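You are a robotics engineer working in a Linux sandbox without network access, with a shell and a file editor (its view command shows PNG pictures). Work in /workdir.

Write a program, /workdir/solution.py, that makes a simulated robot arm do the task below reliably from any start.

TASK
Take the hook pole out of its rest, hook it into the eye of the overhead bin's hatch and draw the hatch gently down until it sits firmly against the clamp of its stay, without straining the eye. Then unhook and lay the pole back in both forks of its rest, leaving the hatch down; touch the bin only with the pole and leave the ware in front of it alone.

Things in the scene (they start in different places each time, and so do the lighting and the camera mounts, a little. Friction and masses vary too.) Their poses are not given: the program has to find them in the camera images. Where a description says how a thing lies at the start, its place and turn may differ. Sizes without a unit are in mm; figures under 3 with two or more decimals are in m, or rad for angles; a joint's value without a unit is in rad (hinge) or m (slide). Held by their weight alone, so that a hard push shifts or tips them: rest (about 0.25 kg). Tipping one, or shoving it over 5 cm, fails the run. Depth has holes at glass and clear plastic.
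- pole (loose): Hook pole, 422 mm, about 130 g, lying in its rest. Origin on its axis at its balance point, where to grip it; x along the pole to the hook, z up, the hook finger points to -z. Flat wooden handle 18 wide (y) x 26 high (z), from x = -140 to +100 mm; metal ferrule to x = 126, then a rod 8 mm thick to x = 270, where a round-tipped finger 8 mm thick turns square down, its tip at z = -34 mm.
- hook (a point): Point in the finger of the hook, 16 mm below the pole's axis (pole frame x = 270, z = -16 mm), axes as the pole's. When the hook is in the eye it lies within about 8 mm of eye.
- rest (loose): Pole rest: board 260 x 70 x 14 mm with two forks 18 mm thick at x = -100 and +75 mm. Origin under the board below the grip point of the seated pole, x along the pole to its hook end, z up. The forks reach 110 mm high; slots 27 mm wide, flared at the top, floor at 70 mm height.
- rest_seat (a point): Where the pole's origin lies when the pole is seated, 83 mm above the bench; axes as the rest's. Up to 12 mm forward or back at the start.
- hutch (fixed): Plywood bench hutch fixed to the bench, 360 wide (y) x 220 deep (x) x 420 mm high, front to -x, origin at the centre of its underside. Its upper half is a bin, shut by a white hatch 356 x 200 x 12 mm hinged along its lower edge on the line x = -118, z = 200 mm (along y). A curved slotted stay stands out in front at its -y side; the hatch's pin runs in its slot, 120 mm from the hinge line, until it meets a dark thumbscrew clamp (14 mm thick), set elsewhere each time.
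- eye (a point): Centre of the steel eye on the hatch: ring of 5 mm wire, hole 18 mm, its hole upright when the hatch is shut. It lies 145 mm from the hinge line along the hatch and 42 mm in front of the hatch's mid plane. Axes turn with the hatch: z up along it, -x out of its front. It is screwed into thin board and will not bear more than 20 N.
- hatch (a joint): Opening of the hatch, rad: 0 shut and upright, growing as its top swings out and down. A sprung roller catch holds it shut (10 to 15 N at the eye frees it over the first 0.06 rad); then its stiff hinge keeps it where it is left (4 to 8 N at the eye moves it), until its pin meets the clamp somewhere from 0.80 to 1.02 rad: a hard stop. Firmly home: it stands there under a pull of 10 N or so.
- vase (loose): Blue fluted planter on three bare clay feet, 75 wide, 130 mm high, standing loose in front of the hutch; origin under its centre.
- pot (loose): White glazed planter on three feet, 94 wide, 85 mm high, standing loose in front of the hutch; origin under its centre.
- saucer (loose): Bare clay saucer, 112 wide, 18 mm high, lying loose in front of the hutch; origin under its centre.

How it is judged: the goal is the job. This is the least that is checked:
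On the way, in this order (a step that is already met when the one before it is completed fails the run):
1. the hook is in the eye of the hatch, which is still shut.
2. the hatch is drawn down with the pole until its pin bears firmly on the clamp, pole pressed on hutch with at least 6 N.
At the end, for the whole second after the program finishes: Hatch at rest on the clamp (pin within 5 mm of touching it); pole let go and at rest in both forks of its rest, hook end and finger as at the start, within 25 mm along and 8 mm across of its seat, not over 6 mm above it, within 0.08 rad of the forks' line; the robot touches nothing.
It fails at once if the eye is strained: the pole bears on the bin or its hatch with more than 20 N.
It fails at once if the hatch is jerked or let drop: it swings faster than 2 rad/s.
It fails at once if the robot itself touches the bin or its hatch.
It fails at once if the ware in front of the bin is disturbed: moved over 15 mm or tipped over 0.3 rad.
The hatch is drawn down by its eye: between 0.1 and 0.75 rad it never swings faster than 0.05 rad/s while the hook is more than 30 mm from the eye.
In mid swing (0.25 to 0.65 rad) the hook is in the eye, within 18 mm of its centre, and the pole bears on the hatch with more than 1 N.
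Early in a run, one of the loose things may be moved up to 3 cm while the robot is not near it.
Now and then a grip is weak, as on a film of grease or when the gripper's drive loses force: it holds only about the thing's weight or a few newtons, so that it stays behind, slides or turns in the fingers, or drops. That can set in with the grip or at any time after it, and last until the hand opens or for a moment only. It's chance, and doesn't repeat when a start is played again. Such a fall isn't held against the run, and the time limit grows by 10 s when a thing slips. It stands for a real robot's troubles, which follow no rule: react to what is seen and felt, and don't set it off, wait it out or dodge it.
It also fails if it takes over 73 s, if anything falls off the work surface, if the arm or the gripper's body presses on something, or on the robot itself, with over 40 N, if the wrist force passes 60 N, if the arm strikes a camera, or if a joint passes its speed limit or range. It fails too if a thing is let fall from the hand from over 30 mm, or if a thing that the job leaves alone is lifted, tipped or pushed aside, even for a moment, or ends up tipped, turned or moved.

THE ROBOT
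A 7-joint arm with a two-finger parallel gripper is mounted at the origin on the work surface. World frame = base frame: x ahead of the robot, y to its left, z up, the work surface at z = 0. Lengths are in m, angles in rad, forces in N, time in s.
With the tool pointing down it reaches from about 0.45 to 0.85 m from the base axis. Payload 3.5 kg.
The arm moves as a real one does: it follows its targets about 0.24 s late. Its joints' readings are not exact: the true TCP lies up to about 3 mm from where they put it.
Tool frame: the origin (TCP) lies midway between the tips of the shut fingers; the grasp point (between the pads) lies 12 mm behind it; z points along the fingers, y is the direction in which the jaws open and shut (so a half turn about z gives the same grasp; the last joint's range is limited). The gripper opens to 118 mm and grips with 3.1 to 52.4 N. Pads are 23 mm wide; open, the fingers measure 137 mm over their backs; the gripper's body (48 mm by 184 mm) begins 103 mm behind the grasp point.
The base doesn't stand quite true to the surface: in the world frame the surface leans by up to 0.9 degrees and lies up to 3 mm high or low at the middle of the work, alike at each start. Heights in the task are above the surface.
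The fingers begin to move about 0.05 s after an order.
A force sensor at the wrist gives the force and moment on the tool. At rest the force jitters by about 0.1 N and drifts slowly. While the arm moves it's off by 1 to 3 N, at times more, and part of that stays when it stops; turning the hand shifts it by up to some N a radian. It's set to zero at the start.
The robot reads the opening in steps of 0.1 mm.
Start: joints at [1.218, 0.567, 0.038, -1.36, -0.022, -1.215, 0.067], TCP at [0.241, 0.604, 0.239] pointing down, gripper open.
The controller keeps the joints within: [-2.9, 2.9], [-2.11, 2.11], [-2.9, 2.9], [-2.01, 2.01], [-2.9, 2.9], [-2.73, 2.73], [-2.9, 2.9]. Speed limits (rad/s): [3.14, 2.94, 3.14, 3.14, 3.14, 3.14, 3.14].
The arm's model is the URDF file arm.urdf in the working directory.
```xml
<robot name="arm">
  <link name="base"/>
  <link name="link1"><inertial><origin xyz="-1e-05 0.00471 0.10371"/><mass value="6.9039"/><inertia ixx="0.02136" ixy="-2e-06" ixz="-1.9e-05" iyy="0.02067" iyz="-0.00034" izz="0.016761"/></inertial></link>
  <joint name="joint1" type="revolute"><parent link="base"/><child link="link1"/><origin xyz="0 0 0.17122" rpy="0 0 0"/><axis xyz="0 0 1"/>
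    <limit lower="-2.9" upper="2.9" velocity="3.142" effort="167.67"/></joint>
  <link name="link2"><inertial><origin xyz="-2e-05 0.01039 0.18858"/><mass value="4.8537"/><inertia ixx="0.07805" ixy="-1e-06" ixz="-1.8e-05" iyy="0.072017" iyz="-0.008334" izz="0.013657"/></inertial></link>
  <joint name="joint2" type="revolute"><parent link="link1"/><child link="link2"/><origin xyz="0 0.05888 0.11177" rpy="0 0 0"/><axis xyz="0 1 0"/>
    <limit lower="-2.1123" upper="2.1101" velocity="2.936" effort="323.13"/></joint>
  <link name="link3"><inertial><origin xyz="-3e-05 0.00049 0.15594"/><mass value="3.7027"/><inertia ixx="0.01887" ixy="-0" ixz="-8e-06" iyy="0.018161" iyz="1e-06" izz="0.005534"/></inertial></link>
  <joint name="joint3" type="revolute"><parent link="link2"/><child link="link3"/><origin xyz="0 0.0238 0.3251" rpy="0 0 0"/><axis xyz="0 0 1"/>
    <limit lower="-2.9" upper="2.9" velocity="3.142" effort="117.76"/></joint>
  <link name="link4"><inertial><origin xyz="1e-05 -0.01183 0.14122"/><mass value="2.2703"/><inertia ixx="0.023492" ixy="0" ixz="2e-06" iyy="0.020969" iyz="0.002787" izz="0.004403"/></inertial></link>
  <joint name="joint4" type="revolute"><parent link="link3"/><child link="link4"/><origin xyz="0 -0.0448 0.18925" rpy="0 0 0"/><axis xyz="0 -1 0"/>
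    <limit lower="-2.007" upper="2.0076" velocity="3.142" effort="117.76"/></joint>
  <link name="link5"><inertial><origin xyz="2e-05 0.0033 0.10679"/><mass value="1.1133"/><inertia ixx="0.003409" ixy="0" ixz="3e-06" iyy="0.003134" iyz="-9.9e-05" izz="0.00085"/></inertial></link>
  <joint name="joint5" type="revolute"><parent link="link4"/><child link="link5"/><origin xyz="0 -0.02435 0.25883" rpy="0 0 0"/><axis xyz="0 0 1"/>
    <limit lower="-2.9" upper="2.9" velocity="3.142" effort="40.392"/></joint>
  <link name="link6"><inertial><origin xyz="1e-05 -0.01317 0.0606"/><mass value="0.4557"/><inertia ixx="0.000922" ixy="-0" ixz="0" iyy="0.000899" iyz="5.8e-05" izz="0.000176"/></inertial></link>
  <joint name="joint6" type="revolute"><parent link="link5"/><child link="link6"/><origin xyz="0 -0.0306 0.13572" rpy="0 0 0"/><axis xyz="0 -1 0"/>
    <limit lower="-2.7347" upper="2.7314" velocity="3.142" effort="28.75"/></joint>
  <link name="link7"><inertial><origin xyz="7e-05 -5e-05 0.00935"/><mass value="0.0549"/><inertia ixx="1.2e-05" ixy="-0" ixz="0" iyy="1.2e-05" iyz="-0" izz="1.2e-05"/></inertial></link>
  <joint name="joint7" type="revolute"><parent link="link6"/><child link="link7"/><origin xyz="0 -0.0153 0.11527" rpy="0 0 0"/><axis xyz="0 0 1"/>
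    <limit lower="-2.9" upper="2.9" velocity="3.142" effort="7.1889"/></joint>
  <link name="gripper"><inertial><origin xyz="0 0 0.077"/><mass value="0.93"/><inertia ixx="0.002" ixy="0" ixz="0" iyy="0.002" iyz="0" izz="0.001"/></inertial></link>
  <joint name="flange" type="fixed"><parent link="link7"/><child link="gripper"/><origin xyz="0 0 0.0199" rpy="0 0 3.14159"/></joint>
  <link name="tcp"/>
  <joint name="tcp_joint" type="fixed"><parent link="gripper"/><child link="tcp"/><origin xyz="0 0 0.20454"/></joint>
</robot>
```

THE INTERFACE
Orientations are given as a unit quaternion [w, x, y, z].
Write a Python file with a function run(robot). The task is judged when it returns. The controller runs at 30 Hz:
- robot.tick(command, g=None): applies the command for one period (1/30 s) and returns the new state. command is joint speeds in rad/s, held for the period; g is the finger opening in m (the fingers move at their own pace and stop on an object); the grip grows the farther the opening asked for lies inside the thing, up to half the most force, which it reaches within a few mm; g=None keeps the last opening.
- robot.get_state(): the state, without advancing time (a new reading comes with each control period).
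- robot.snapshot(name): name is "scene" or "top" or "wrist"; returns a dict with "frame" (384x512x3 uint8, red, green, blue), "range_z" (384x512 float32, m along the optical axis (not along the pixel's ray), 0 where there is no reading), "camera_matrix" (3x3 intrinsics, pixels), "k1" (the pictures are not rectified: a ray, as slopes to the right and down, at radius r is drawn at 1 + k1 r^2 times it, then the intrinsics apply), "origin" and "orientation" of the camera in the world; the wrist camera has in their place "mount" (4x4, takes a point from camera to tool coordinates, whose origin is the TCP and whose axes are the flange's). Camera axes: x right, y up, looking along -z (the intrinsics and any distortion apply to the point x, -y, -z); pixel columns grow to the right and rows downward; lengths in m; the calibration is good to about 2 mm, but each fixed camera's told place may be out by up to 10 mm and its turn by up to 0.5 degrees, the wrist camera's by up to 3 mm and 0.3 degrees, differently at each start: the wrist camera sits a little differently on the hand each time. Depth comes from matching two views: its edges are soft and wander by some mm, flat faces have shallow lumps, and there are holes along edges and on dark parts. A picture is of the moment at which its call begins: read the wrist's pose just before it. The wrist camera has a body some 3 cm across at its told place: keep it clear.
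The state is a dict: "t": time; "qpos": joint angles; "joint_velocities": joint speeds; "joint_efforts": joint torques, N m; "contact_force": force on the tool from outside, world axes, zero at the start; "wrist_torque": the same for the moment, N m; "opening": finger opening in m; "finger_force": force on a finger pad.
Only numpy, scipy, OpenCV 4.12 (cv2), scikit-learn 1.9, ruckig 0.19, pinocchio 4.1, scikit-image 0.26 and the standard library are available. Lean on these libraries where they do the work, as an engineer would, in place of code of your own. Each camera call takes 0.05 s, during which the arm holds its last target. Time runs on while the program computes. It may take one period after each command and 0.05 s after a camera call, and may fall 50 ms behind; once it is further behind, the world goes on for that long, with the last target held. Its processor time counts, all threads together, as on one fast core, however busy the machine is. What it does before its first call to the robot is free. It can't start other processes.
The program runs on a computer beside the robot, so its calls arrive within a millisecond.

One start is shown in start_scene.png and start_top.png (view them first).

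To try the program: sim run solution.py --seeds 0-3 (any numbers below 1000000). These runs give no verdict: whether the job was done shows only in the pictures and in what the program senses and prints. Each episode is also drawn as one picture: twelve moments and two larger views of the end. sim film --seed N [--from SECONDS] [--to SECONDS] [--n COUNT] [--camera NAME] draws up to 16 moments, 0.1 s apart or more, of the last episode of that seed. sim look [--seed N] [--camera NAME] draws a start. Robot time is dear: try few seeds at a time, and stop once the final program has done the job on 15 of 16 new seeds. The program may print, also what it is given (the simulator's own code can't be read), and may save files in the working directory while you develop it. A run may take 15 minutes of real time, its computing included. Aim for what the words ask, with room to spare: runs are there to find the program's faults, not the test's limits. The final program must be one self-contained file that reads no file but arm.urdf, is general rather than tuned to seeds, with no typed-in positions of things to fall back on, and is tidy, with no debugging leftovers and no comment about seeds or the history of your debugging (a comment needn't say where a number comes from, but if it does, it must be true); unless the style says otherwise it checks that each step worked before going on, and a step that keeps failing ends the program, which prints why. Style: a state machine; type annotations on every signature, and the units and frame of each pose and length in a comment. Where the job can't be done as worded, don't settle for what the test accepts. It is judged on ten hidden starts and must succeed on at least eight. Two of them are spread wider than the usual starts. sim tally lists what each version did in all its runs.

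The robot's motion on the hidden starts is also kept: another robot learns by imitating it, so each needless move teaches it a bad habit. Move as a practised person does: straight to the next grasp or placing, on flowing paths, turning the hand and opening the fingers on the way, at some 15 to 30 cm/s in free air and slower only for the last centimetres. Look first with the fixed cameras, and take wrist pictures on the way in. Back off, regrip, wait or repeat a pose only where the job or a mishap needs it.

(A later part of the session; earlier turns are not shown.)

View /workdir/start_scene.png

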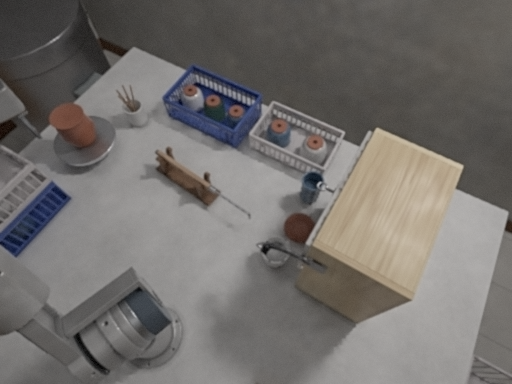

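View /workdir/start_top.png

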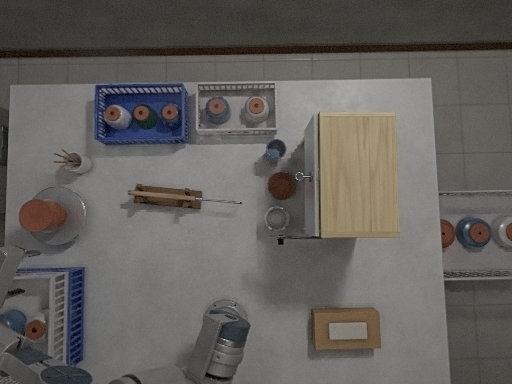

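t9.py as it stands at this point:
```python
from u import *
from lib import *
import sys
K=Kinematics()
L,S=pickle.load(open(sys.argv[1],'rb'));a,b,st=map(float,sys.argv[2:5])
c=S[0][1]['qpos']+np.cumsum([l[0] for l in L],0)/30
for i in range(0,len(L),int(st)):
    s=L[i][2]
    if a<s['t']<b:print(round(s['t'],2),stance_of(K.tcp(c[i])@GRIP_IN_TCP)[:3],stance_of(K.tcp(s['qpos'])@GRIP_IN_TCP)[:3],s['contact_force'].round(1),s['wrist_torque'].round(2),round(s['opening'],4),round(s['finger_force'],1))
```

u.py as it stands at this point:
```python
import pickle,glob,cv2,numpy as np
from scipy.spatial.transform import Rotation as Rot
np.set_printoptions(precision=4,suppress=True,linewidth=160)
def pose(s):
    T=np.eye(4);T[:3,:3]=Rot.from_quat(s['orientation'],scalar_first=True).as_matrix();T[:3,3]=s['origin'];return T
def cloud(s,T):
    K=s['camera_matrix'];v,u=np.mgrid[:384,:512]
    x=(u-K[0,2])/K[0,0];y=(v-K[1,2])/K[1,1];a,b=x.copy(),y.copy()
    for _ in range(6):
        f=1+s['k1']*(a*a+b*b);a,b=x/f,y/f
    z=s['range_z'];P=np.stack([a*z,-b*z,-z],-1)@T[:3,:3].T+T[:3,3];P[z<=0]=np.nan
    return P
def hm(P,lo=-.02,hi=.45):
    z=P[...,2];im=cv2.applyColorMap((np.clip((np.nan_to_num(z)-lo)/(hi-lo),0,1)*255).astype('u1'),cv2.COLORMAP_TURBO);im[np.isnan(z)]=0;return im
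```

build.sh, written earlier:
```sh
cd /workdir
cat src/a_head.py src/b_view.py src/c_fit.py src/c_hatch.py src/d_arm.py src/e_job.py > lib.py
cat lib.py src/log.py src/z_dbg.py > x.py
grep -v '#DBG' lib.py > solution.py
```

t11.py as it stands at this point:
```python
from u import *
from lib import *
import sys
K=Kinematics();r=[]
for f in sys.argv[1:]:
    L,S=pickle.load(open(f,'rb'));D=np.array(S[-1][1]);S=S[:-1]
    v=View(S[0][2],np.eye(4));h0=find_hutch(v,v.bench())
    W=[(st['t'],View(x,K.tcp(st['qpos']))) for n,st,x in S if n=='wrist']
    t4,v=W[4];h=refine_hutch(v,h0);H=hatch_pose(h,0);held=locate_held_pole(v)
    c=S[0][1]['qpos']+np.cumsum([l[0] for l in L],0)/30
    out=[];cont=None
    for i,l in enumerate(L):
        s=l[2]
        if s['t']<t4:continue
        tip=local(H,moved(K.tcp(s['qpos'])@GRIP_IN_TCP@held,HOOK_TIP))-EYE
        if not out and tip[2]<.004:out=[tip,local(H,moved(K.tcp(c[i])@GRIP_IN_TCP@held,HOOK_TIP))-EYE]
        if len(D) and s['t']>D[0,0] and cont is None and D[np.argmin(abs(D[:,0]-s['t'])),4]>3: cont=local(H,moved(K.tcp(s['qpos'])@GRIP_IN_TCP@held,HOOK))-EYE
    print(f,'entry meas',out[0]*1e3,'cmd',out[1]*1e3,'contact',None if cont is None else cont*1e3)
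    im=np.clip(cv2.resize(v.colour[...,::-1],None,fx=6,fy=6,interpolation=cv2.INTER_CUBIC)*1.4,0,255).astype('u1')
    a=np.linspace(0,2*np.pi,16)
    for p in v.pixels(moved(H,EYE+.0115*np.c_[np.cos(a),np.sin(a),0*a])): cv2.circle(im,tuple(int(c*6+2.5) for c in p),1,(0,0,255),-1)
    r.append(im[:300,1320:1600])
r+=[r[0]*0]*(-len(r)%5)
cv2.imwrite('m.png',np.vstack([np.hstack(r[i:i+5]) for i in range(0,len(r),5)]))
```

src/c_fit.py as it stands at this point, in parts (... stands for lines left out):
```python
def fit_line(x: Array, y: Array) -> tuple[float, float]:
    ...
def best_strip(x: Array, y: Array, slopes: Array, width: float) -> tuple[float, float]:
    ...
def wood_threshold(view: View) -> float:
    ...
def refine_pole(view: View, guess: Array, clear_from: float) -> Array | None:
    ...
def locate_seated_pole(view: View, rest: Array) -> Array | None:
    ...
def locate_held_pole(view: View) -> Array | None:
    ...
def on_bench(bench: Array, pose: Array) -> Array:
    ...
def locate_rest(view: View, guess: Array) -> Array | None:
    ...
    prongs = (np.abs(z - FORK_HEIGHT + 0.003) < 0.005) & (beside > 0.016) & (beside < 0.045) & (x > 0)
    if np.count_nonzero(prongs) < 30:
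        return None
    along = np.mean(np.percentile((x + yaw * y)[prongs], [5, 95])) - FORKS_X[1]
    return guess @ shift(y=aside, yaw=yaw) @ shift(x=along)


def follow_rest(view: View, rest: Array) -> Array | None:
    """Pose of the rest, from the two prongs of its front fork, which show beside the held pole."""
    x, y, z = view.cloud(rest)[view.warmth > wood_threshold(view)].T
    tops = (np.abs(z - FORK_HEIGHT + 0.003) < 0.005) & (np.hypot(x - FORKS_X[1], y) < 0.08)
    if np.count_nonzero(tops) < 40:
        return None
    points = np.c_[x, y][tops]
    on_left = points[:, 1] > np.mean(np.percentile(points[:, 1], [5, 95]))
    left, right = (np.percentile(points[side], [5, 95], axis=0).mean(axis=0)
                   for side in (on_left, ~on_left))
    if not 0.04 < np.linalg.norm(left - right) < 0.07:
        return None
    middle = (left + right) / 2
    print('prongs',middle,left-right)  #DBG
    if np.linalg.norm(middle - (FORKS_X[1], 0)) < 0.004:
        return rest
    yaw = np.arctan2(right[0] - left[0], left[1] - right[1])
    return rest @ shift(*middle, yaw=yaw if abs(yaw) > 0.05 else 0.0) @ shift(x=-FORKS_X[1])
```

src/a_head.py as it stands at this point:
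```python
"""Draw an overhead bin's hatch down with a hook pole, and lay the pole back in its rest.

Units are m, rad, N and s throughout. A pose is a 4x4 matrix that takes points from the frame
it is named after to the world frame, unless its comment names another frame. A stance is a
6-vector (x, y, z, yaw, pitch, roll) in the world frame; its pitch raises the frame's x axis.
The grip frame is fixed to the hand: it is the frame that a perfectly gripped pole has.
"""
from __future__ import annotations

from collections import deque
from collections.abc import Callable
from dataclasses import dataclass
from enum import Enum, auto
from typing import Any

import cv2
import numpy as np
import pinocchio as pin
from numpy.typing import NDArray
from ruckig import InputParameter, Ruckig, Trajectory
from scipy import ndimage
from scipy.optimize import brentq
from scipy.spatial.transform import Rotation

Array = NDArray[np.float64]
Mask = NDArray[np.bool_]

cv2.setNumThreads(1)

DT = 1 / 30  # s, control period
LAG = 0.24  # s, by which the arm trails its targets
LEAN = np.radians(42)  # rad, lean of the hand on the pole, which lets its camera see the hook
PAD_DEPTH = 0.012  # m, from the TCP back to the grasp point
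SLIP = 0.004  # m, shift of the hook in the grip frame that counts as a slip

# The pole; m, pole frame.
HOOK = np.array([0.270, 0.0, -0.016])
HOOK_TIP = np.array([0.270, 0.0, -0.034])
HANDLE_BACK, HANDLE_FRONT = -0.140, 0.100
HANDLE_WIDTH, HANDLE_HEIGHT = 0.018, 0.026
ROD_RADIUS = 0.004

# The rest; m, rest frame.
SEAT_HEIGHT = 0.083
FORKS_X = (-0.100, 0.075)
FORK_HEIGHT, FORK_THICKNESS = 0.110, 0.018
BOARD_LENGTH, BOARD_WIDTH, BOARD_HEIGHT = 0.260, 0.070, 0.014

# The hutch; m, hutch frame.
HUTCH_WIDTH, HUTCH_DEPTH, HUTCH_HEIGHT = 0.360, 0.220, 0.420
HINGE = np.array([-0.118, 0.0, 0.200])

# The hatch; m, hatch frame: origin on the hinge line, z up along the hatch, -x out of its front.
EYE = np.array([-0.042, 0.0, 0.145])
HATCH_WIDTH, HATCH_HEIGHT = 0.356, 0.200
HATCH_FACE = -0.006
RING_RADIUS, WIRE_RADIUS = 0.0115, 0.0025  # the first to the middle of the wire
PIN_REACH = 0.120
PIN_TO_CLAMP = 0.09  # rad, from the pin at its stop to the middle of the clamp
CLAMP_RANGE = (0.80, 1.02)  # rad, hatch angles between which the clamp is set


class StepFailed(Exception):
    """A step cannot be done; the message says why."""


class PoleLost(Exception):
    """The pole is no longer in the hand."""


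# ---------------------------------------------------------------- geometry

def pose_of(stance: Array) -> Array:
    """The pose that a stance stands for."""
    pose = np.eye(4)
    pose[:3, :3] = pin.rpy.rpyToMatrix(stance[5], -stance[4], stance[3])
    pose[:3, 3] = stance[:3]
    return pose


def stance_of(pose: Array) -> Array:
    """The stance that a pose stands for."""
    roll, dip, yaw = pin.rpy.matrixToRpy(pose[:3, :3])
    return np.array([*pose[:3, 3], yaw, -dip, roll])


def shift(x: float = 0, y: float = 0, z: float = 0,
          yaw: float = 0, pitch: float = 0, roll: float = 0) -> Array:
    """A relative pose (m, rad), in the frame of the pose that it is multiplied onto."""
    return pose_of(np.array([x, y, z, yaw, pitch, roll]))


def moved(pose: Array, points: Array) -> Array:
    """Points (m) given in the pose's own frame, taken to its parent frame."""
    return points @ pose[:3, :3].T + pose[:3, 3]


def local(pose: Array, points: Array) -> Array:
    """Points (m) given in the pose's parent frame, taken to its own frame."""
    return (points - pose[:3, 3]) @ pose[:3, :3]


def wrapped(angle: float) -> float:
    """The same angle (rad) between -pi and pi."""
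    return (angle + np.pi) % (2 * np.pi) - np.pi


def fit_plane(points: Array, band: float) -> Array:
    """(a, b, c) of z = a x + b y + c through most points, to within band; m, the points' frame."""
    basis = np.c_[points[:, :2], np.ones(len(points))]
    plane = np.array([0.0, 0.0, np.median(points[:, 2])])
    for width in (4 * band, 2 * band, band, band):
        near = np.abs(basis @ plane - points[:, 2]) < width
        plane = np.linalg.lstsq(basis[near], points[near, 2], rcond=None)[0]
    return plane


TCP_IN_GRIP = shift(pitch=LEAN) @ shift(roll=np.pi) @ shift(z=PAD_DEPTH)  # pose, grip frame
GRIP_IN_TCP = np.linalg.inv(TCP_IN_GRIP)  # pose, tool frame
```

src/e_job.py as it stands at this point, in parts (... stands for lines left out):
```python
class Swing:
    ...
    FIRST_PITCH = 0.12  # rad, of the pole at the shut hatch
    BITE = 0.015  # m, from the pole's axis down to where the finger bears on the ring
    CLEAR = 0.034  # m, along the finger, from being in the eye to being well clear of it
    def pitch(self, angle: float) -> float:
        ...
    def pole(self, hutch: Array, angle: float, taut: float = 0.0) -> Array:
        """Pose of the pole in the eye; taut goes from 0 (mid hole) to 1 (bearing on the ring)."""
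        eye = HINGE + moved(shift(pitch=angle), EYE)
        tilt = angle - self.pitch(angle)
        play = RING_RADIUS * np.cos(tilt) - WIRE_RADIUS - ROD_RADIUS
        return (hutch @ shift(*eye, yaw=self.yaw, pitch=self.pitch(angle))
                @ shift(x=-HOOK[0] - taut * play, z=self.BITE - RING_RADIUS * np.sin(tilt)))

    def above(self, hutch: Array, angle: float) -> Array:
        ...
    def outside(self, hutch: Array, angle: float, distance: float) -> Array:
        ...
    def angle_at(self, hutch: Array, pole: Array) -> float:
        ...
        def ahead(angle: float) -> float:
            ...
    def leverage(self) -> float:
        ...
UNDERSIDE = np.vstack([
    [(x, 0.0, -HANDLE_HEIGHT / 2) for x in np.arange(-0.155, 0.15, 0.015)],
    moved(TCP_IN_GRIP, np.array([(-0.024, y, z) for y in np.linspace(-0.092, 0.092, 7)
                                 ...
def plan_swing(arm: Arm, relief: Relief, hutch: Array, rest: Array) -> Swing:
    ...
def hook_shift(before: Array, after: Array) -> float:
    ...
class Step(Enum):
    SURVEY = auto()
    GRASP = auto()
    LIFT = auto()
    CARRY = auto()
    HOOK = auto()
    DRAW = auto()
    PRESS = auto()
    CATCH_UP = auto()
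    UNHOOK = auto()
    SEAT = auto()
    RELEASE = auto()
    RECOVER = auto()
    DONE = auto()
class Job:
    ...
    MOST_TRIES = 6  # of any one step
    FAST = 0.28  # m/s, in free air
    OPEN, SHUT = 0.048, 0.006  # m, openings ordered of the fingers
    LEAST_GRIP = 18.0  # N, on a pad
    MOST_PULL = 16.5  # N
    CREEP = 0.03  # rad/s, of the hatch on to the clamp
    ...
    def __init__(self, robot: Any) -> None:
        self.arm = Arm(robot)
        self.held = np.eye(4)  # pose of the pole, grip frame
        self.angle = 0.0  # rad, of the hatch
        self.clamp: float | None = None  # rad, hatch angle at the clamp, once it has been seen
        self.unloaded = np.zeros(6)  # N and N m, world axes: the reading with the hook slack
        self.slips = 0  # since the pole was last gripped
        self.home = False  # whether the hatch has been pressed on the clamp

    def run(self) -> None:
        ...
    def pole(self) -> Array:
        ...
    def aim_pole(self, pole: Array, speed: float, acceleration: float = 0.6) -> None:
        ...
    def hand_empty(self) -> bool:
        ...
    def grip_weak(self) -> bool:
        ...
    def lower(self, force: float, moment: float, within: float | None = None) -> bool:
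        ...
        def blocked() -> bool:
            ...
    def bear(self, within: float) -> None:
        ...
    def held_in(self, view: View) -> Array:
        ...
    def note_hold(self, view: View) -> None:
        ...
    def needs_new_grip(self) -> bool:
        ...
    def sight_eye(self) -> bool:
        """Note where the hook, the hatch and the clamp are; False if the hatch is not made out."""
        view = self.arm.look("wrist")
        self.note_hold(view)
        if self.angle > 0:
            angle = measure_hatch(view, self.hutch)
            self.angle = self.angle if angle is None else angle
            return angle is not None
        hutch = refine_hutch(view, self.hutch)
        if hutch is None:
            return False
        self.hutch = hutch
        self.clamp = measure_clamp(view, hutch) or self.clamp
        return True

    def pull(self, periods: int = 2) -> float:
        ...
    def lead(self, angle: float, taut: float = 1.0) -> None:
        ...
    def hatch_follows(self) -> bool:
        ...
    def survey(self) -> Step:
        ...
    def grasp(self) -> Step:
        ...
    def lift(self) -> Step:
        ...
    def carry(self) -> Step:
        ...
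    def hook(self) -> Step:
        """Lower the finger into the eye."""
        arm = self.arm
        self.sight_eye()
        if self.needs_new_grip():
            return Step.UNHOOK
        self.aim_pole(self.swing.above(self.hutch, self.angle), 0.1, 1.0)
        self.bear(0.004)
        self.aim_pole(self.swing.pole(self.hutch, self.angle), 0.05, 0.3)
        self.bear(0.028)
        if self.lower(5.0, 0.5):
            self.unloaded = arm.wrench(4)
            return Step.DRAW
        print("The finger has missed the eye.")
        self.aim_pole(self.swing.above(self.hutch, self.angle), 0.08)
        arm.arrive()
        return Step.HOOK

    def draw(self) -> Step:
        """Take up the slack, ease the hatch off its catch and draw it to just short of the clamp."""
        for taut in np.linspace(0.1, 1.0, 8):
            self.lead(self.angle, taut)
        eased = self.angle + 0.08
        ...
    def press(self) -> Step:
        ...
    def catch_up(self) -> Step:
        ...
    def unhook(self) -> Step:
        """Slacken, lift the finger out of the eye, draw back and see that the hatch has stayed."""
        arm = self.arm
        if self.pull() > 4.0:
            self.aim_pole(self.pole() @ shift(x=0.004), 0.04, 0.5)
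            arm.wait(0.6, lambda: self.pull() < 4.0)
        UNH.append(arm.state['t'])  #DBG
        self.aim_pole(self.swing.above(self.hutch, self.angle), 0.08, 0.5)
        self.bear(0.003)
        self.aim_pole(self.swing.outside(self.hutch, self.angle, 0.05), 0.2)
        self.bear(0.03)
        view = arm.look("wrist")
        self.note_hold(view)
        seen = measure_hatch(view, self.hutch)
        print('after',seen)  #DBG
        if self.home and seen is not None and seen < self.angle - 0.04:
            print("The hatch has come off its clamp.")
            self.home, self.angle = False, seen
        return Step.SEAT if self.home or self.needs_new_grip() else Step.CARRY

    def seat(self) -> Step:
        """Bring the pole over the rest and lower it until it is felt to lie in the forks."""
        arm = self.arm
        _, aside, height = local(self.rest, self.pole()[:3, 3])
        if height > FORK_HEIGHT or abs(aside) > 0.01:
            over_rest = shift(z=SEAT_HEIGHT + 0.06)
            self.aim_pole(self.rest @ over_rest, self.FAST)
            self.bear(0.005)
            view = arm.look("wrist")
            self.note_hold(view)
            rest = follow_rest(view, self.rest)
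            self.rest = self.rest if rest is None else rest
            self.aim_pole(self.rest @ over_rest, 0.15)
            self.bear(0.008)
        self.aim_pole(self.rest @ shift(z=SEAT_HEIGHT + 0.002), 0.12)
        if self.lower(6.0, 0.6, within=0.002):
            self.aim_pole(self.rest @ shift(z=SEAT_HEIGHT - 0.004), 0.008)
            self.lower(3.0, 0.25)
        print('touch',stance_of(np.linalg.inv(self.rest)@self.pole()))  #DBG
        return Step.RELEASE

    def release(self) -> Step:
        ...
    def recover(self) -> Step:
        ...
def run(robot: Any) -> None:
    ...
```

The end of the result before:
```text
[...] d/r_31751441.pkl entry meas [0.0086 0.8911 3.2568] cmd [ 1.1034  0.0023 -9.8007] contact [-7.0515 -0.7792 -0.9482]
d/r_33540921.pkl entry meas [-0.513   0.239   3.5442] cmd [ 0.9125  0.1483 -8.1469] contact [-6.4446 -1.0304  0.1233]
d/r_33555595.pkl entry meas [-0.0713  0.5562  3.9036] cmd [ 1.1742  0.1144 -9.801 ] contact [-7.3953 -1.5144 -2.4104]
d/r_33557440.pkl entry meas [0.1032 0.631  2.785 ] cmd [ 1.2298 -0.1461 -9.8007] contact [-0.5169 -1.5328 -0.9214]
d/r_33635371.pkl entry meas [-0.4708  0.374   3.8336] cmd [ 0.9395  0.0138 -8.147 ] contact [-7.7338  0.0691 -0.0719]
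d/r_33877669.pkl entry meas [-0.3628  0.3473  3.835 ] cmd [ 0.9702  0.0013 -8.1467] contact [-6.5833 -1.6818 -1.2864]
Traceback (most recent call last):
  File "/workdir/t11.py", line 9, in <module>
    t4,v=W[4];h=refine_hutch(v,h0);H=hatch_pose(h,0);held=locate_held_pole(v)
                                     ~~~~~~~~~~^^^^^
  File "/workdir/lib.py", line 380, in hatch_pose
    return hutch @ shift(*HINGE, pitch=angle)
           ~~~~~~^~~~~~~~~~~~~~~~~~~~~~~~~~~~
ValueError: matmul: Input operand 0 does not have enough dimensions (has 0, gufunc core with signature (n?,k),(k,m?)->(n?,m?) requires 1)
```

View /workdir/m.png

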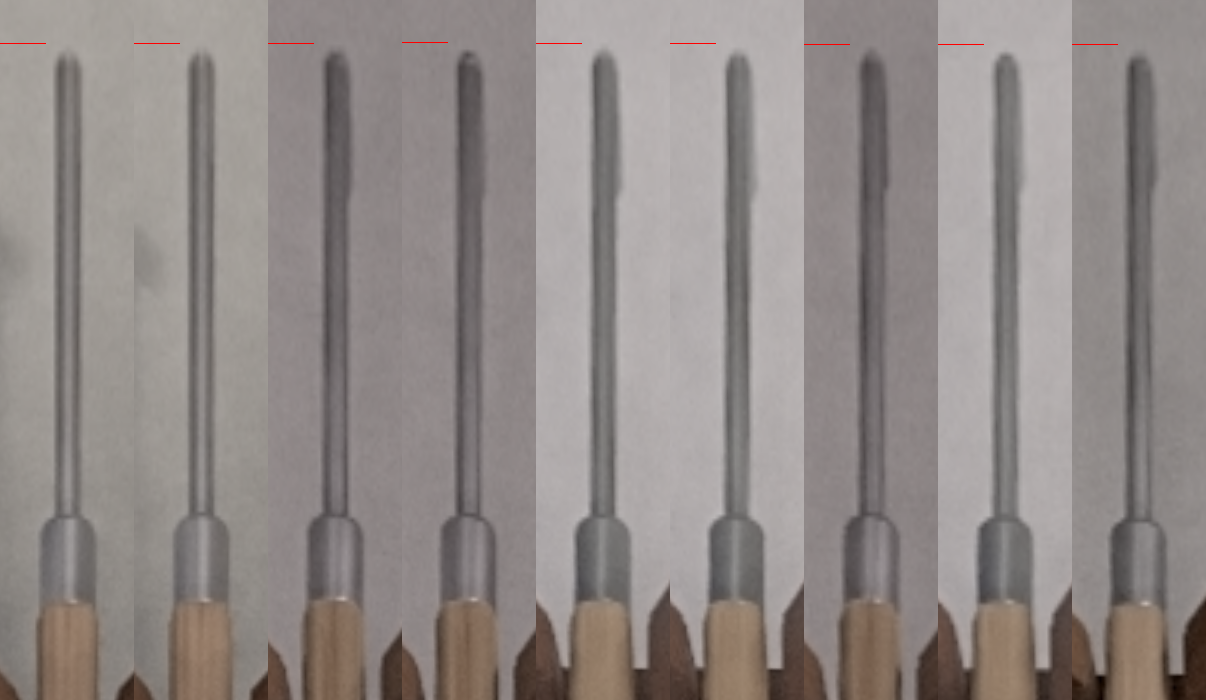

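```bash
cd /workdir; sed -i 's/t4,v=W\[4\];h=refine_hutch(v,h0);/t4,v=W[4 if refine_hutch(W[4][1],h0) is not None else 7];h=refine_hutch(v,h0);/' t11.py
python3 - <<'E'
s=open('t11.py').read()
s=s.replace("        if not out and","        if s['t']<t4+.2:F0=s['contact_force'];M0=s['wrist_torque'];hit=None\n        if hit is None and s['t']<t4+1.35 and np.linalg.norm(s['wrist_torque']-M0)>.15:hit=((tip*1e3).round(1),local(H,H[:3,3]+L[i+3][2]['contact_force']-F0).round(1))\n        if not out and")
s=s.replace("'cmd',out[1]*1e3,","'hit',hit,stance_of(held)[[0,1,2,3,4]],")
s=s.replace("out[0]*1e3","(out[0]*1e3).round(1)").replace("else cont*1e3","else (cont*1e3).round(1)")
open('t11.py','w').write(s)
E
python3 t11.py d/r_3*
```

View /workdir/m.png

```text
d/r_31751441.pkl entry meas [0.  0.9 3.3] hit None [-0.0005  0.002  -0.0016 -0.0008 -0.0007] contact [-7.1 -0.8 -0.9]
d/r_33540921.pkl entry meas [-0.5  0.2  3.5] hit None [ 0.001  -0.     -0.0006 -0.0005 -0.0007] contact [-6.4 -1.   0.1]
d/r_33555595.pkl entry meas [-0.1  0.6  3.9] hit None [-0.     -0.001  -0.0004 -0.0006  0.0003] contact [-7.4 -1.5 -2.4]
d/r_33557440.pkl entry meas [0.1 0.6 2.8] hit (array([ 1.6,  1.4, -7.9]), array([-3.6,  0.9,  0.3])) [-0.      0.     -0.0005 -0.0018  0.0008] contact [-0.5 -1.5 -0.9]
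d/r_33635371.pkl entry meas [-0.5  0.4  3.8] hit None [ 0.0002 -0.0006 -0.0009 -0.0017 -0.0009] contact [-7.7  0.1 -0.1]
d/r_33877669.pkl entry meas [-0.4  0.3  3.8] hit None [-0.0005 -0.0009 -0.0032  0.0018 -0.0236] contact [-6.6 -1.7 -1.3]
d/r_34037460.pkl entry meas [-95.3 -29.  -23.8] hit None [ 0.0005  0.0008 -0.0003 -0.0022 -0.0009] contact [-7.7 -3.  -2. ]
d/r_35563984.pkl entry meas [-0.2  0.4  2.7] hit None [-0.      0.002  -0.0006 -0.0025 -0.0011] contact [-7.  -0.6 -1.5]
d/r_35646994.pkl entry meas [-0.1  0.2  3. ] hit None [-0.0005 -0.0013 -0.0006 -0.0001  0.0002] contact [-7.5 -0.7 -1.6]
d/r_35669085.pkl entry meas [-0.3  0.4  3.4] hit (array([ 0.3,  0.1, -1.6]), array([-2.5, -0.9,  0.9])) [-0.0005  0.001  -0.0004 -0.0043  0.0015] contact [-8.8  2.5 -0.7]
d/r_35887436.pkl entry meas [0.5 1.4 3.6] hit (array([ 1.2,  1.4, -3.1]), array([-4.2, -0. ,  1.6])) [-0.     -0.0013  0.0001 -0.0009  0.0003] contact [ -0.2  -0.5 -10.1]
d/r_35960093.pkl entry meas [0.1 0.8 3. ] hit (array([ 1.2,  1.7, -4.8]), array([-6.8,  0.3,  0.6])) [-0.0005  0.0002 -0.0008 -0.0007 -0.0016] contact [-8.2 -1.9 -4.3]
d/r_36007025.pkl entry meas [-0.4  0.5  3.6] hit None [-0.0005 -0.0009 -0.0009 -0.0012 -0.0005] contact [-8.1  0.7 -0.8]
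d/r_36154720.pkl entry meas [0.2 1.  3.9] hit (array([ 1.2,  1.8, -2.4]), array([-4.4,  0.5,  1.7])) [-0.0005 -0.0016 -0.0001  0.0004 -0.0007] contact None
d/r_36264196.pkl entry meas [-0.   0.8  3.2] hit None [-0.0003  0.0024 -0.0008 -0.0008  0.0014] contact [-7.8 -0.9 -1.8]
```

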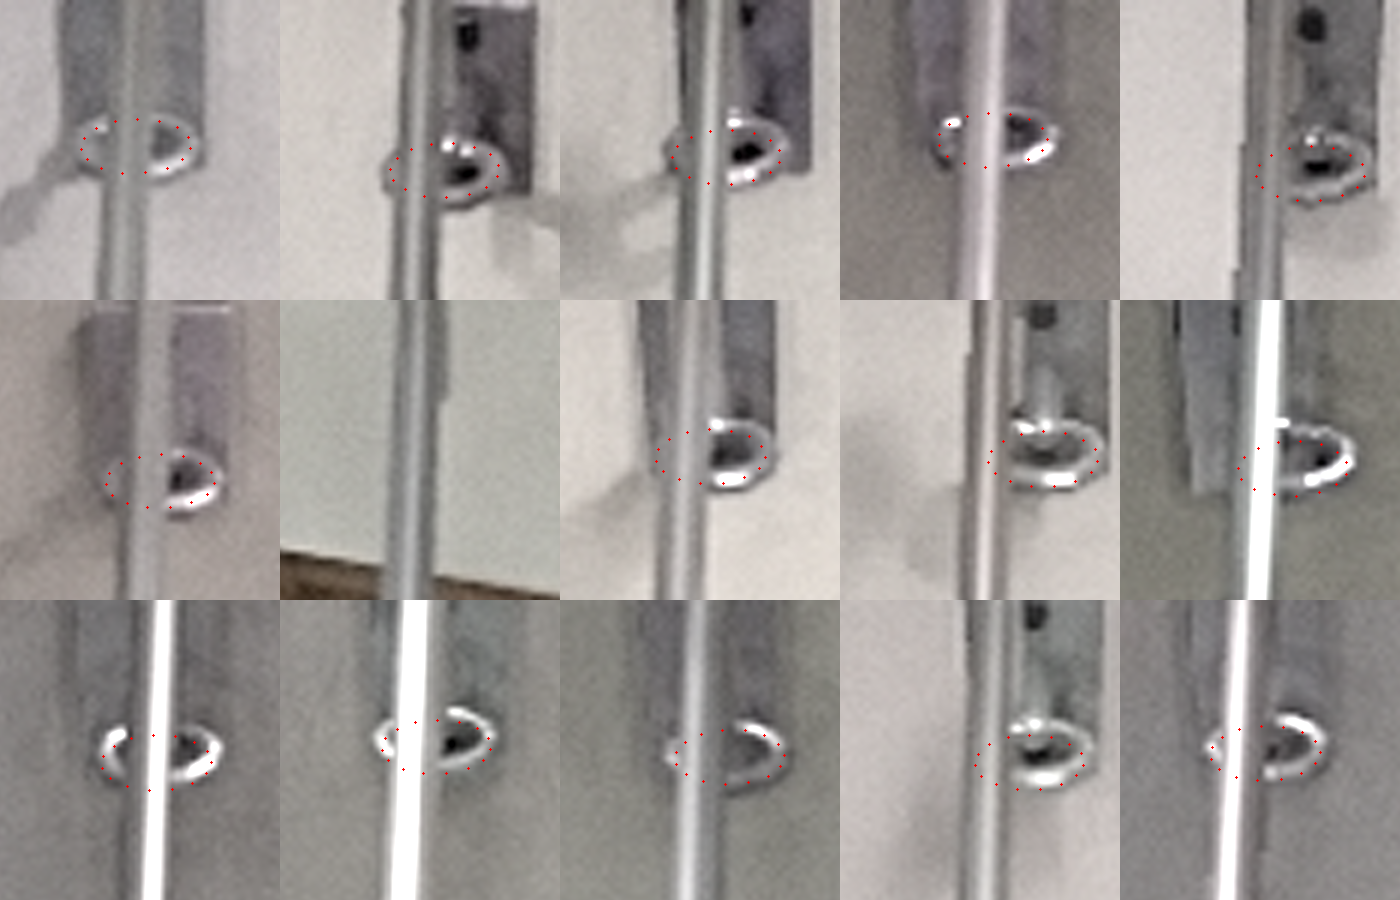

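```bash
cd /workdir; python3 t9.py d/r_35669085.pkl 15.0 16.6 2;  echo; python3 t9.py d/r_35563984.pkl 14.0 15.5 2
python3 - <<'E'
from u import *
from lib import *
K=Kinematics();r=[]
for f in sorted(glob.glob('d/r_3*'))[5:]:
    L,S=pickle.load(open(f,'rb'));S=S[:-1]
    v=View(S[0][2],np.eye(4));r0=find_rest(v,v.bench())
    W=[View(x,K.tcp(st['qpos'])) for n,st,x in S if n=='wrist']
    rest=locate_rest(W[1],r0);v=W[-2]
    x,y,z=v.cloud(rest)[v.warmth>wood_threshold(v)].T
    tops = (np.abs(z - FORK_HEIGHT + 0.003) < 0.005) & (np.hypot(x - FORKS_X[1], y) < 0.08)
    print(f,stance_of(np.linalg.inv(rest)@v.grip)[:3],tops.sum(),(y[tops]>0).sum(), np.histogram(y[tops],np.arange(-.04,.041,.008))[0])
    r.append(v.colour[100:300,140:340,::-1].astype('u1'))
cv2.imwrite('m.png',cv2.resize(np.vstack([np.hstack(r[:5]),np.hstack(r[5:10])]),None,fx=1.5,fy=1.5))
E
```

View /workdir/m.png

```text
15.05 [ 0.4407 -0.015   0.1131] [ 0.4402 -0.0159  0.1144] [ 0.6 -9.   3.7] [-0.97  0.09  0.28] 0.0179 26.2
15.17 [ 0.4408 -0.015   0.1132] [ 0.4402 -0.0159  0.1143] [ 0.7 -9.7  3.8] [-1.07  0.1   0.25] 0.0179 26.2
15.23 [ 0.4407 -0.0153  0.1134] [ 0.4402 -0.0159  0.1143] [ 0.3 -9.8  4. ] [-1.11  0.08  0.25] 0.0179 26.2
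15.3 [ 0.4405 -0.0165  0.1143] [ 0.4402 -0.0159  0.1143] [  0.4 -10.    4.3] [-1.11  0.09  0.25] 0.0179 26.2
15.37 [ 0.4402 -0.018   0.1154] [ 0.4402 -0.0159  0.1143] [  0.4 -10.    3.9] [-1.11  0.09  0.24] 0.0179 26.2
15.43 [ 0.44   -0.0191  0.1161] [ 0.4402 -0.0159  0.1143] [ 0.4 -9.5  4.1] [-1.11  0.11  0.24] 0.0179 26.2
15.5 [ 0.4399 -0.0194  0.1163] [ 0.4402 -0.0159  0.1143] [ 0.2 -9.7  4.3] [-1.1   0.1   0.24] 0.0179 26.2
15.57 [ 0.4399 -0.0194  0.1163] [ 0.4402 -0.0159  0.1143] [ 0.6 -9.8  4. ] [-1.11  0.09  0.25] 0.0179 26.2
15.63 [ 0.4399 -0.0194  0.1163] [ 0.4402 -0.0159  0.1143] [ 0.6 -9.7  4.2] [-1.1   0.09  0.24] 0.0179 26.2
15.7 [ 0.4399 -0.0194  0.1163] [ 0.4402 -0.0159  0.1143] [ 0.5 -9.8  4. ] [-1.1   0.08  0.25] 0.0179 26.2
15.77 [ 0.4399 -0.0191  0.1167] [ 0.4402 -0.0159  0.1143] [  0.4 -10.1   3.9] [-1.11  0.09  0.24] 0.0179 26.2
15.83 [ 0.4401 -0.0183  0.1183] [ 0.4402 -0.0159  0.1143] [ 0.5 -9.8  4.2] [-1.1   0.1   0.25] 0.0179 26.2
15.9 [ 0.4403 -0.0165  0.1216] [ 0.4402 -0.0159  0.1143] [ 0.3 -9.9  4.3] [-1.09  0.08  0.24] 0.0179 26.2
15.97 [ 0.4406 -0.0141  0.1259] [ 0.4402 -0.0158  0.1144] [  0.3 -10.    3.7] [-1.09  0.1   0.24] 0.0179 26.2
16.03 [ 0.4409 -0.0115  0.1305] [ 0.4405 -0.0155  0.1151] [  0.  -10.3   3.7] [-1.04  0.07  0.1 ] 0.0179 26.2
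16.1 [ 0.4413 -0.0089  0.1352] [ 0.4407 -0.0148  0.1168] [-0.4 -5.4 -0.1] [ 0.26 -0.05 -0.12] 0.0179 26.2
16.17 [ 0.4416 -0.0064  0.1398] [ 0.4408 -0.0135  0.1197] [-0.2 -1.9 -2. ] [ 0.79 -0.06 -0.22] 0.0179 26.2
16.23 [ 0.4419 -0.0041  0.1439] [ 0.4412 -0.0112  0.1242] [-0.2 -0.9 -1.6] [ 0.89 -0.09 -0.32] 0.0179 26.2
16.3 [ 0.4421 -0.0025  0.1468] [ 0.4418 -0.0086  0.1296] [-1.  -0.4 -1.7] [ 0.84 -0.1  -0.37] 0.0179 26.2
16.37 [ 0.4422 -0.0017  0.1482] [ 0.4423 -0.006   0.1348] [-0.   0.3 -1.3] [ 0.85 -0.08 -0.31] 0.0179 26.2
16.43 [ 0.4423 -0.0007  0.1493] [ 0.4426 -0.0036  0.1389] [-0.2  1.2 -2.2] [ 0.92 -0.08 -0.21] 0.0179 26.2
16.5 [0.4425 0.0016 0.1518] [ 0.4431 -0.0017  0.1421] [ 0.6  1.5 -1.9] [ 0.97 -0.07  0.02] 0.0179 26.2
16.57 [0.4429 0.0057 0.1562] [ 0.443  -0.0004  0.1446] [ 0.4  0.7 -1.8] [ 0.98 -0.07  0.02] 0.0179 26.2

14.12 [0.5651 0.0097 0.132 ] [0.5654 0.0084 0.1326] [ -0.3 -12.8   5.3] [-1.38  0.07 -0.05] 0.0179 26.2
14.18 [0.5651 0.0088 0.1324] [0.5654 0.0084 0.1326] [ -0.2 -12.6   5.5] [-1.38  0.06 -0.06] 0.0179 26.2
14.25 [0.5652 0.0072 0.1332] [0.5654 0.0084 0.1326] [ -0.1 -12.7   5.7] [-1.38  0.05 -0.05] 0.0179 26.2
14.32 [0.5652 0.0057 0.134 ] [0.5655 0.0084 0.1327] [ -0.7 -11.8   5.3] [-1.24  0.04 -0.15] 0.0179 26.2
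14.38 [0.5652 0.005  0.1344] [0.5657 0.0084 0.1328] [ -1.1 -10.6   4.5] [-0.94  0.02 -0.35] 0.0179 26.2
14.45 [0.5652 0.0049 0.1345] [0.5658 0.0084 0.1329] [-1.4 -9.7  3.7] [-0.68 -0.02 -0.51] 0.0179 26.2
14.52 [0.5652 0.0049 0.1345] [0.566  0.0084 0.133 ] [-1.5 -8.9  3. ] [-0.45 -0.03 -0.63] 0.0179 26.2
14.58 [0.5652 0.0049 0.1345] [0.5661 0.0084 0.1331] [-1.5 -8.3  2.6] [-0.29 -0.05 -0.71] 0.0179 26.3
14.65 [0.5652 0.0049 0.1345] [0.5662 0.0084 0.1331] [-2.2 -7.8  2.6] [-0.3  -0.05 -0.79] 0.0179 26.3
14.72 [0.5652 0.0051 0.1349] [0.5664 0.0084 0.1331] [-1.9 -8.4  2.4] [-0.35 -0.06 -0.84] 0.0179 26.3
14.78 [0.5653 0.0059 0.1365] [0.5664 0.0084 0.1331] [-2.1 -8.3  2.3] [-0.32 -0.07 -0.87] 0.0179 26.3
14.85 [0.5654 0.0076 0.1398] [0.5664 0.0084 0.1331] [-2.  -8.3  2.5] [-0.3  -0.07 -0.87] 0.0179 26.3
14.92 [0.5655 0.0098 0.1442] [0.5664 0.0084 0.1331] [-2.3 -8.4  2. ] [-0.29 -0.06 -0.87] 0.0179 26.3
14.98 [0.5656 0.0122 0.149 ] [0.5666 0.0087 0.1337] [-2.2 -6.5  0.8] [ 0.07 -0.1  -0.91] 0.0179 26.3
15.05 [0.5657 0.0147 0.1537] [0.567  0.0092 0.1352] [-1.2 -5.1 -0.1] [ 0.45 -0.13 -0.81] 0.0179 26.3
15.12 [0.5658 0.0171 0.1585] [0.5668 0.0103 0.1383] [ 0.  -3.5 -1.5] [ 0.81 -0.11 -0.46] 0.0179 26.2
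15.18 [0.5659 0.0193 0.1628] [0.567  0.0125 0.1431] [-0.8 -1.5 -1. ] [ 0.88 -0.07 -0.42] 0.0179 26.2
15.25 [0.566  0.0208 0.1659] [0.5674 0.0152 0.1488] [-1.1 -0.6 -1.3] [ 0.89 -0.06 -0.36] 0.0179 26.2
15.32 [0.566  0.0217 0.1674] [0.5679 0.0178 0.1543] [-0.1 -0.2 -1.6] [ 0.95 -0.05  0.01] 0.0179 26.2
15.38 [0.5661 0.0227 0.1686] [0.5682 0.02   0.159 ] [ 0.3 -0.2 -0.8] [ 0.89 -0.06  0.02] 0.0179 26.2
15.45 [0.5662 0.0251 0.171 ] [0.5676 0.0216 0.1622] [ 0.1 -0.1 -0.7] [ 0.93 -0.06 -0.02] 0.0179 26.2
d/r_33877669.pkl [ 0.0268 -0.003   0.1605] 696 351 [ 58 198  89   0   0   0  13 171 165   2]
d/r_34037460.pkl [0.0218 0.0105 0.1634] 362 12 [126 189  35   0   0   2   0   0  10   0]
d/r_35563984.pkl [0.0216 0.0114 0.1664] 374 6 [ 47 177 141   0   3   5   0   0   0   1]
d/r_35646994.pkl [0.0105 0.0239 0.1649] 313 5 [ 41 161 106   0   0   1   0   4   0   0]
d/r_35669085.pkl [0.0279 0.0018 0.1567] 624 253 [ 25 192 150   1   3   0   0  33 179  41]
d/r_35887436.pkl [0.0187 0.0119 0.164 ] 471 152 [ 56 157  98   2   6   0   0   2 147   3]
d/r_35960093.pkl [0.0281 0.0045 0.156 ] 730 321 [ 41 194 171   0   3   0   0  98 183  40]
d/r_36007025.pkl [0.0268 0.0018 0.1531] 652 327 [ 32 194  92   4   3   0   0 122 180  25]
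d/r_36154720.pkl [ 0.0003 -0.0058  0.0988] 4201 859 [ 137  229  184 1428 1364  354   20  264  218    3]
d/r_36264196.pkl [0.0233 0.0114 0.1595] 310 0 [ 30 166 113   0   1   0   0   0   0   0]
```

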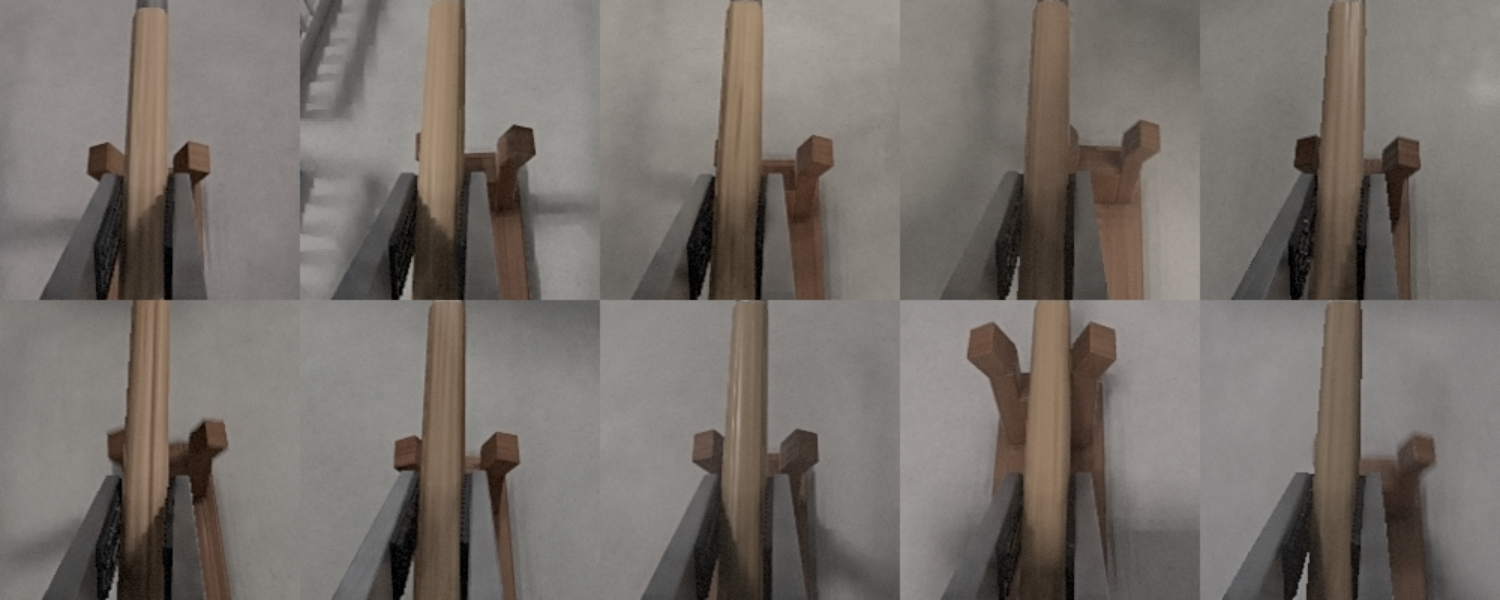

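```bash
cd /workdir; cat > ed.py <<'E'
def sub(f,*pairs):
    s=open(f).read()
    for a,b in pairs:
        assert s.count(a)==1,(f,a,s.count(a))
        s=s.replace(a,b)
    open(f,'w').write(s)
E
python3 - <<'E'
from ed import sub
s=open('src/c_fit.py').read()
s=s[:s.index('def follow_rest')]+'''def follow_rest(view: View, rest: Array) -> Array:
    """Pose of the rest, shifted as far as the better seen prong of its front fork has moved."""
    x, y, z = view.cloud(rest)[view.warmth > wood_threshold(view)].T
    tops = (np.abs(z - FORK_HEIGHT + 0.003) < 0.005) & (np.hypot(x - FORKS_X[1], y) < 0.075)
    side = np.sign(np.median(y[tops])) if tops.any() else 1.0
    prong = np.c_[x, y][tops & (y * side > 0)]
    if len(prong) < 100:
        return rest
    low, high = np.percentile(prong, [5, 95], axis=0)
    offset = (low + high) / 2 - (FORKS_X[1], side * PRONG_SPREAD)
    print('prong',offset,high-low)  #DBG
    whole = np.all(np.abs(high - low - 0.014) < 0.007)
    return rest @ shift(*offset) if whole and np.linalg.norm(offset) > 0.004 else rest

'''
open('src/c_fit.py','w').write(s)
sub('src/a_head.py',("BOARD_LENGTH, BOARD_W","PRONG_SPREAD = 0.026  # from the middle of a fork to the middle of a prong's top\nBOARD_LENGTH, BOARD_W"),
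("RING_RADIUS, WIRE","EYE_NEARER = 0.003  # the finger meets the ring this much nearer than the wrist camera puts it\nRING_RADIUS, WIRE"))
sub('src/e_job.py',
("eye = HINGE + moved(shift(pitch=angle), EYE)","eye = HINGE + moved(shift(pitch=angle), EYE) - (EYE_NEARER, 0.0, 0.0)"),
('''            rest = follow_rest(view, self.rest)
            self.rest = self.rest if rest is None else rest
''','''            self.rest = follow_rest(view, self.rest)
'''),
('''        if self.pull() > 4.0:
            self.aim_pole(self.pole() @ shift(x=0.004), 0.04, 0.5)
            arm.wait(0.6, lambda: self.pull() < 4.0)
''','''        slack = self.swing.pole(self.hutch, self.angle)
        if hook_shift(self.pole(), slack) < 0.015:
            self.aim_pole(slack, 0.05, 1.0)
            self.bear(0.001)
'''),
("        self.hutch = hutch\n","        self.hutch = shift(*self.nudge) @ hutch\n"),
("        self.slips = 0  # since","        self.nudge = np.zeros(2)  # m, world frame: from the eye as seen to the eye as felt\n        self.slips = 0  # since"),
('''        if self.lower(5.0, 0.5):
            self.unloaded = arm.wrench(4)
            return Step.DRAW
        print("The finger has missed the eye.")
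''','''        self.unloaded = arm.wrench(4)
        if self.lower(3.5, 0.4):
            self.unloaded = arm.wrench(4)
            return Step.DRAW
        print("The finger has met the ring.")
        arm.wait(0.1)
        push = (arm.wrench(3) - self.unloaded)[:2]
        nudge = 0.003 * push / max(np.linalg.norm(push), 1.5)
        print('push',push)  #DBG
        self.nudge += nudge
        self.hutch = shift(*nudge) @ self.hutch
'''))
E
sh build.sh
cat > src/drop.py <<'E'
_T=Rec.tick
def _tick(s,c,g=None):
    if not hasattr(s,'td'): s.td=DROP[round(float(s.S[0][2]['origin'][0]),4)];s.done=False
    if s.st['t']>s.td and not s.done and g is not None:
        if g>.02: s.done=True
        else: g=.019 if s.st['t']<s.td+.45 else g
    return _T(s,c,g)
Rec.tick=_tick
E
(cat x.py; echo "DROP={0.4059:5.3,0.3835:6.2,0.3984:8.3,0.411:10.2,0.3854:12.6,0.3955:16.2,0.4209:5.7}"; cat src/drop.py) > xd.py; sim run xd.py --seeds 0-6 | grep -v -e printed
```

```text
seed 0: ran (10.5 s)
  peaks (forces smoothed over 0.04 s; joint_speed as a share of its limit): {'wrist_N': 4.64, 'joint_speed': 0.54}
    SURVEY 0.0; GRASP 2.05; LIFT 4.02; held [-0.0005 -0.0007 -0.0008  0.0011 -0.0024 -0.    ] 26.199389398097992
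    CARRY 4.55; 0.0 0.5
    The pole has left the hand.
    RECOVER 5.9; Stopped at step RECOVER: the pole has fallen outside its rest.
    gap 0.183 saved d/r_37553343.pkl
seed 1: ran (11.75 s)
  peaks (forces smoothed over 0.04 s; joint_speed as a share of its limit): {'wrist_N': 4.16, 'joint_speed': 0.54}
    SURVEY 0.0; GRASP 2.05; LIFT 3.98; held [-0.0005  0.0021 -0.0014 -0.0022 -0.0003 -0.    ] 26.17680162191391
    CARRY 4.52; 0.0 0.5
    The pole has left the hand.
    RECOVER 6.78; Stopped at step RECOVER: the pole has fallen outside its rest.
    gap 0.183 saved d/r_37550417.pkl
seed 2: ran (14.17 s)
  peaks (forces smoothed over 0.04 s; joint_speed as a share of its limit): {'wrist_N': 11.49, 'joint_speed': 0.53}
    SURVEY 0.0; GRASP 2.15; LIFT 4.18; held [ 0.0005 -0.0004 -0.001  -0.0037 -0.0016  0.    ] 26.196480095386505
    CARRY 4.72; 0.0 0.5
    HOOK 7.35; DRAW 8.67; The pole has left the hand.
    RECOVER 8.9; Stopped at step RECOVER: the pole has fallen outside its rest.
    gap 0.183 saved d/r_37613442.pkl
seed 3: ran (14.97 s)
  peaks (forces smoothed over 0.04 s; joint_speed as a share of its limit): {'wrist_N': 9.12, 'joint_speed': 0.56}
    SURVEY 0.0; GRASP 2.05; LIFT 4.02; held [ 0.0015  0.0001 -0.0007 -0.0015 -0.0003 -0.    ] 26.18302434682846
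    CARRY 4.55; 0.15 0.5
    HOOK 6.65; DRAW 7.97; CATCH_UP 10.28; The pole has left the hand.
    RECOVER 10.52; Stopped at step RECOVER: the pole has fallen outside its rest.
    gap 0.183 saved d/r_37616568.pkl
seed 4: ran (17.45 s)
  peaks (forces smoothed over 0.04 s; joint_speed as a share of its limit): {'wrist_N': 8.82, 'joint_speed': 0.62}
    SURVEY 0.0; GRASP 1.95; LIFT 3.88; held [ 0.0005  0.     -0.0006 -0.0006  0.0009  0.    ] 26.17958575487137
    CARRY 4.42; -0.1 0.5
    HOOK 6.72; DRAW 8.03; PRESS 12.27; CATCH_UP 12.7; The pole has left the hand.
    RECOVER 12.93; Stopped at step RECOVER: the pole has fallen outside its rest.
    gap 0.183 saved d/r_37819183.pkl
seed 5: ran (19.92 s)
  peaks (forces smoothed over 0.04 s; joint_speed as a share of its limit): {'wrist_N': 12.32, 'joint_speed': 0.56}
    SURVEY 0.0; GRASP 2.22; LIFT 4.18; held [-0.0005 -0.0009 -0.0003 -0.001  -0.0004  0.    ] 26.198344230651855
    CARRY 4.72; 0.1 0.5
    HOOK 7.05; DRAW 8.37; PRESS 12.22; pressed [ 0.7988  0.8126  2.9617 12.6176 12.6176] [0.011 0.001 0.002 0.002 0.    0.007 0.01  0.013 0.009 0.014 0.013]
    UNHOOK 13.5; after 0.8138434290970576
    SEAT 15.02; The pole has left the hand.
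    RECOVER 16.47; Stopped at step RECOVER: the pole has fallen outside its rest.
    unhook dM [0.05 0.03 0.08] gap 0.183 saved d/r_37842762.pkl
seed 6: ran (10.82 s)
  peaks (forces smoothed over 0.04 s; joint_speed as a share of its limit): {'wrist_N': 2.93, 'joint_speed': 0.58}
    SURVEY 0.0; GRASP 2.02; LIFT 3.92; held [ 0.0005 -0.0011 -0.0007  0.0012  0.0006 -0.    ] 26.188685595989227
    CARRY 4.45; 0.0 0.45
    The pole has left the hand.
    RECOVER 6.07; Stopped at step RECOVER: the pole has fallen outside its rest.
    gap 0.183 saved d/r_37776019.pkl
seed 0 drawn, picture: /workdir/pics/film_36_0.png
seed 1 drawn, picture: /workdir/pics/film_36_1.png
seed 2 drawn, picture: /workdir/pics/film_36_2.png
seed 3 drawn, picture: /workdir/pics/film_36_3.png
seed 4 drawn, picture: /workdir/pics/film_36_4.png
seed 5 drawn, picture: /workdir/pics/film_36_5.png
seed 6 drawn, picture: /workdir/pics/film_36_6.png
7 run
```

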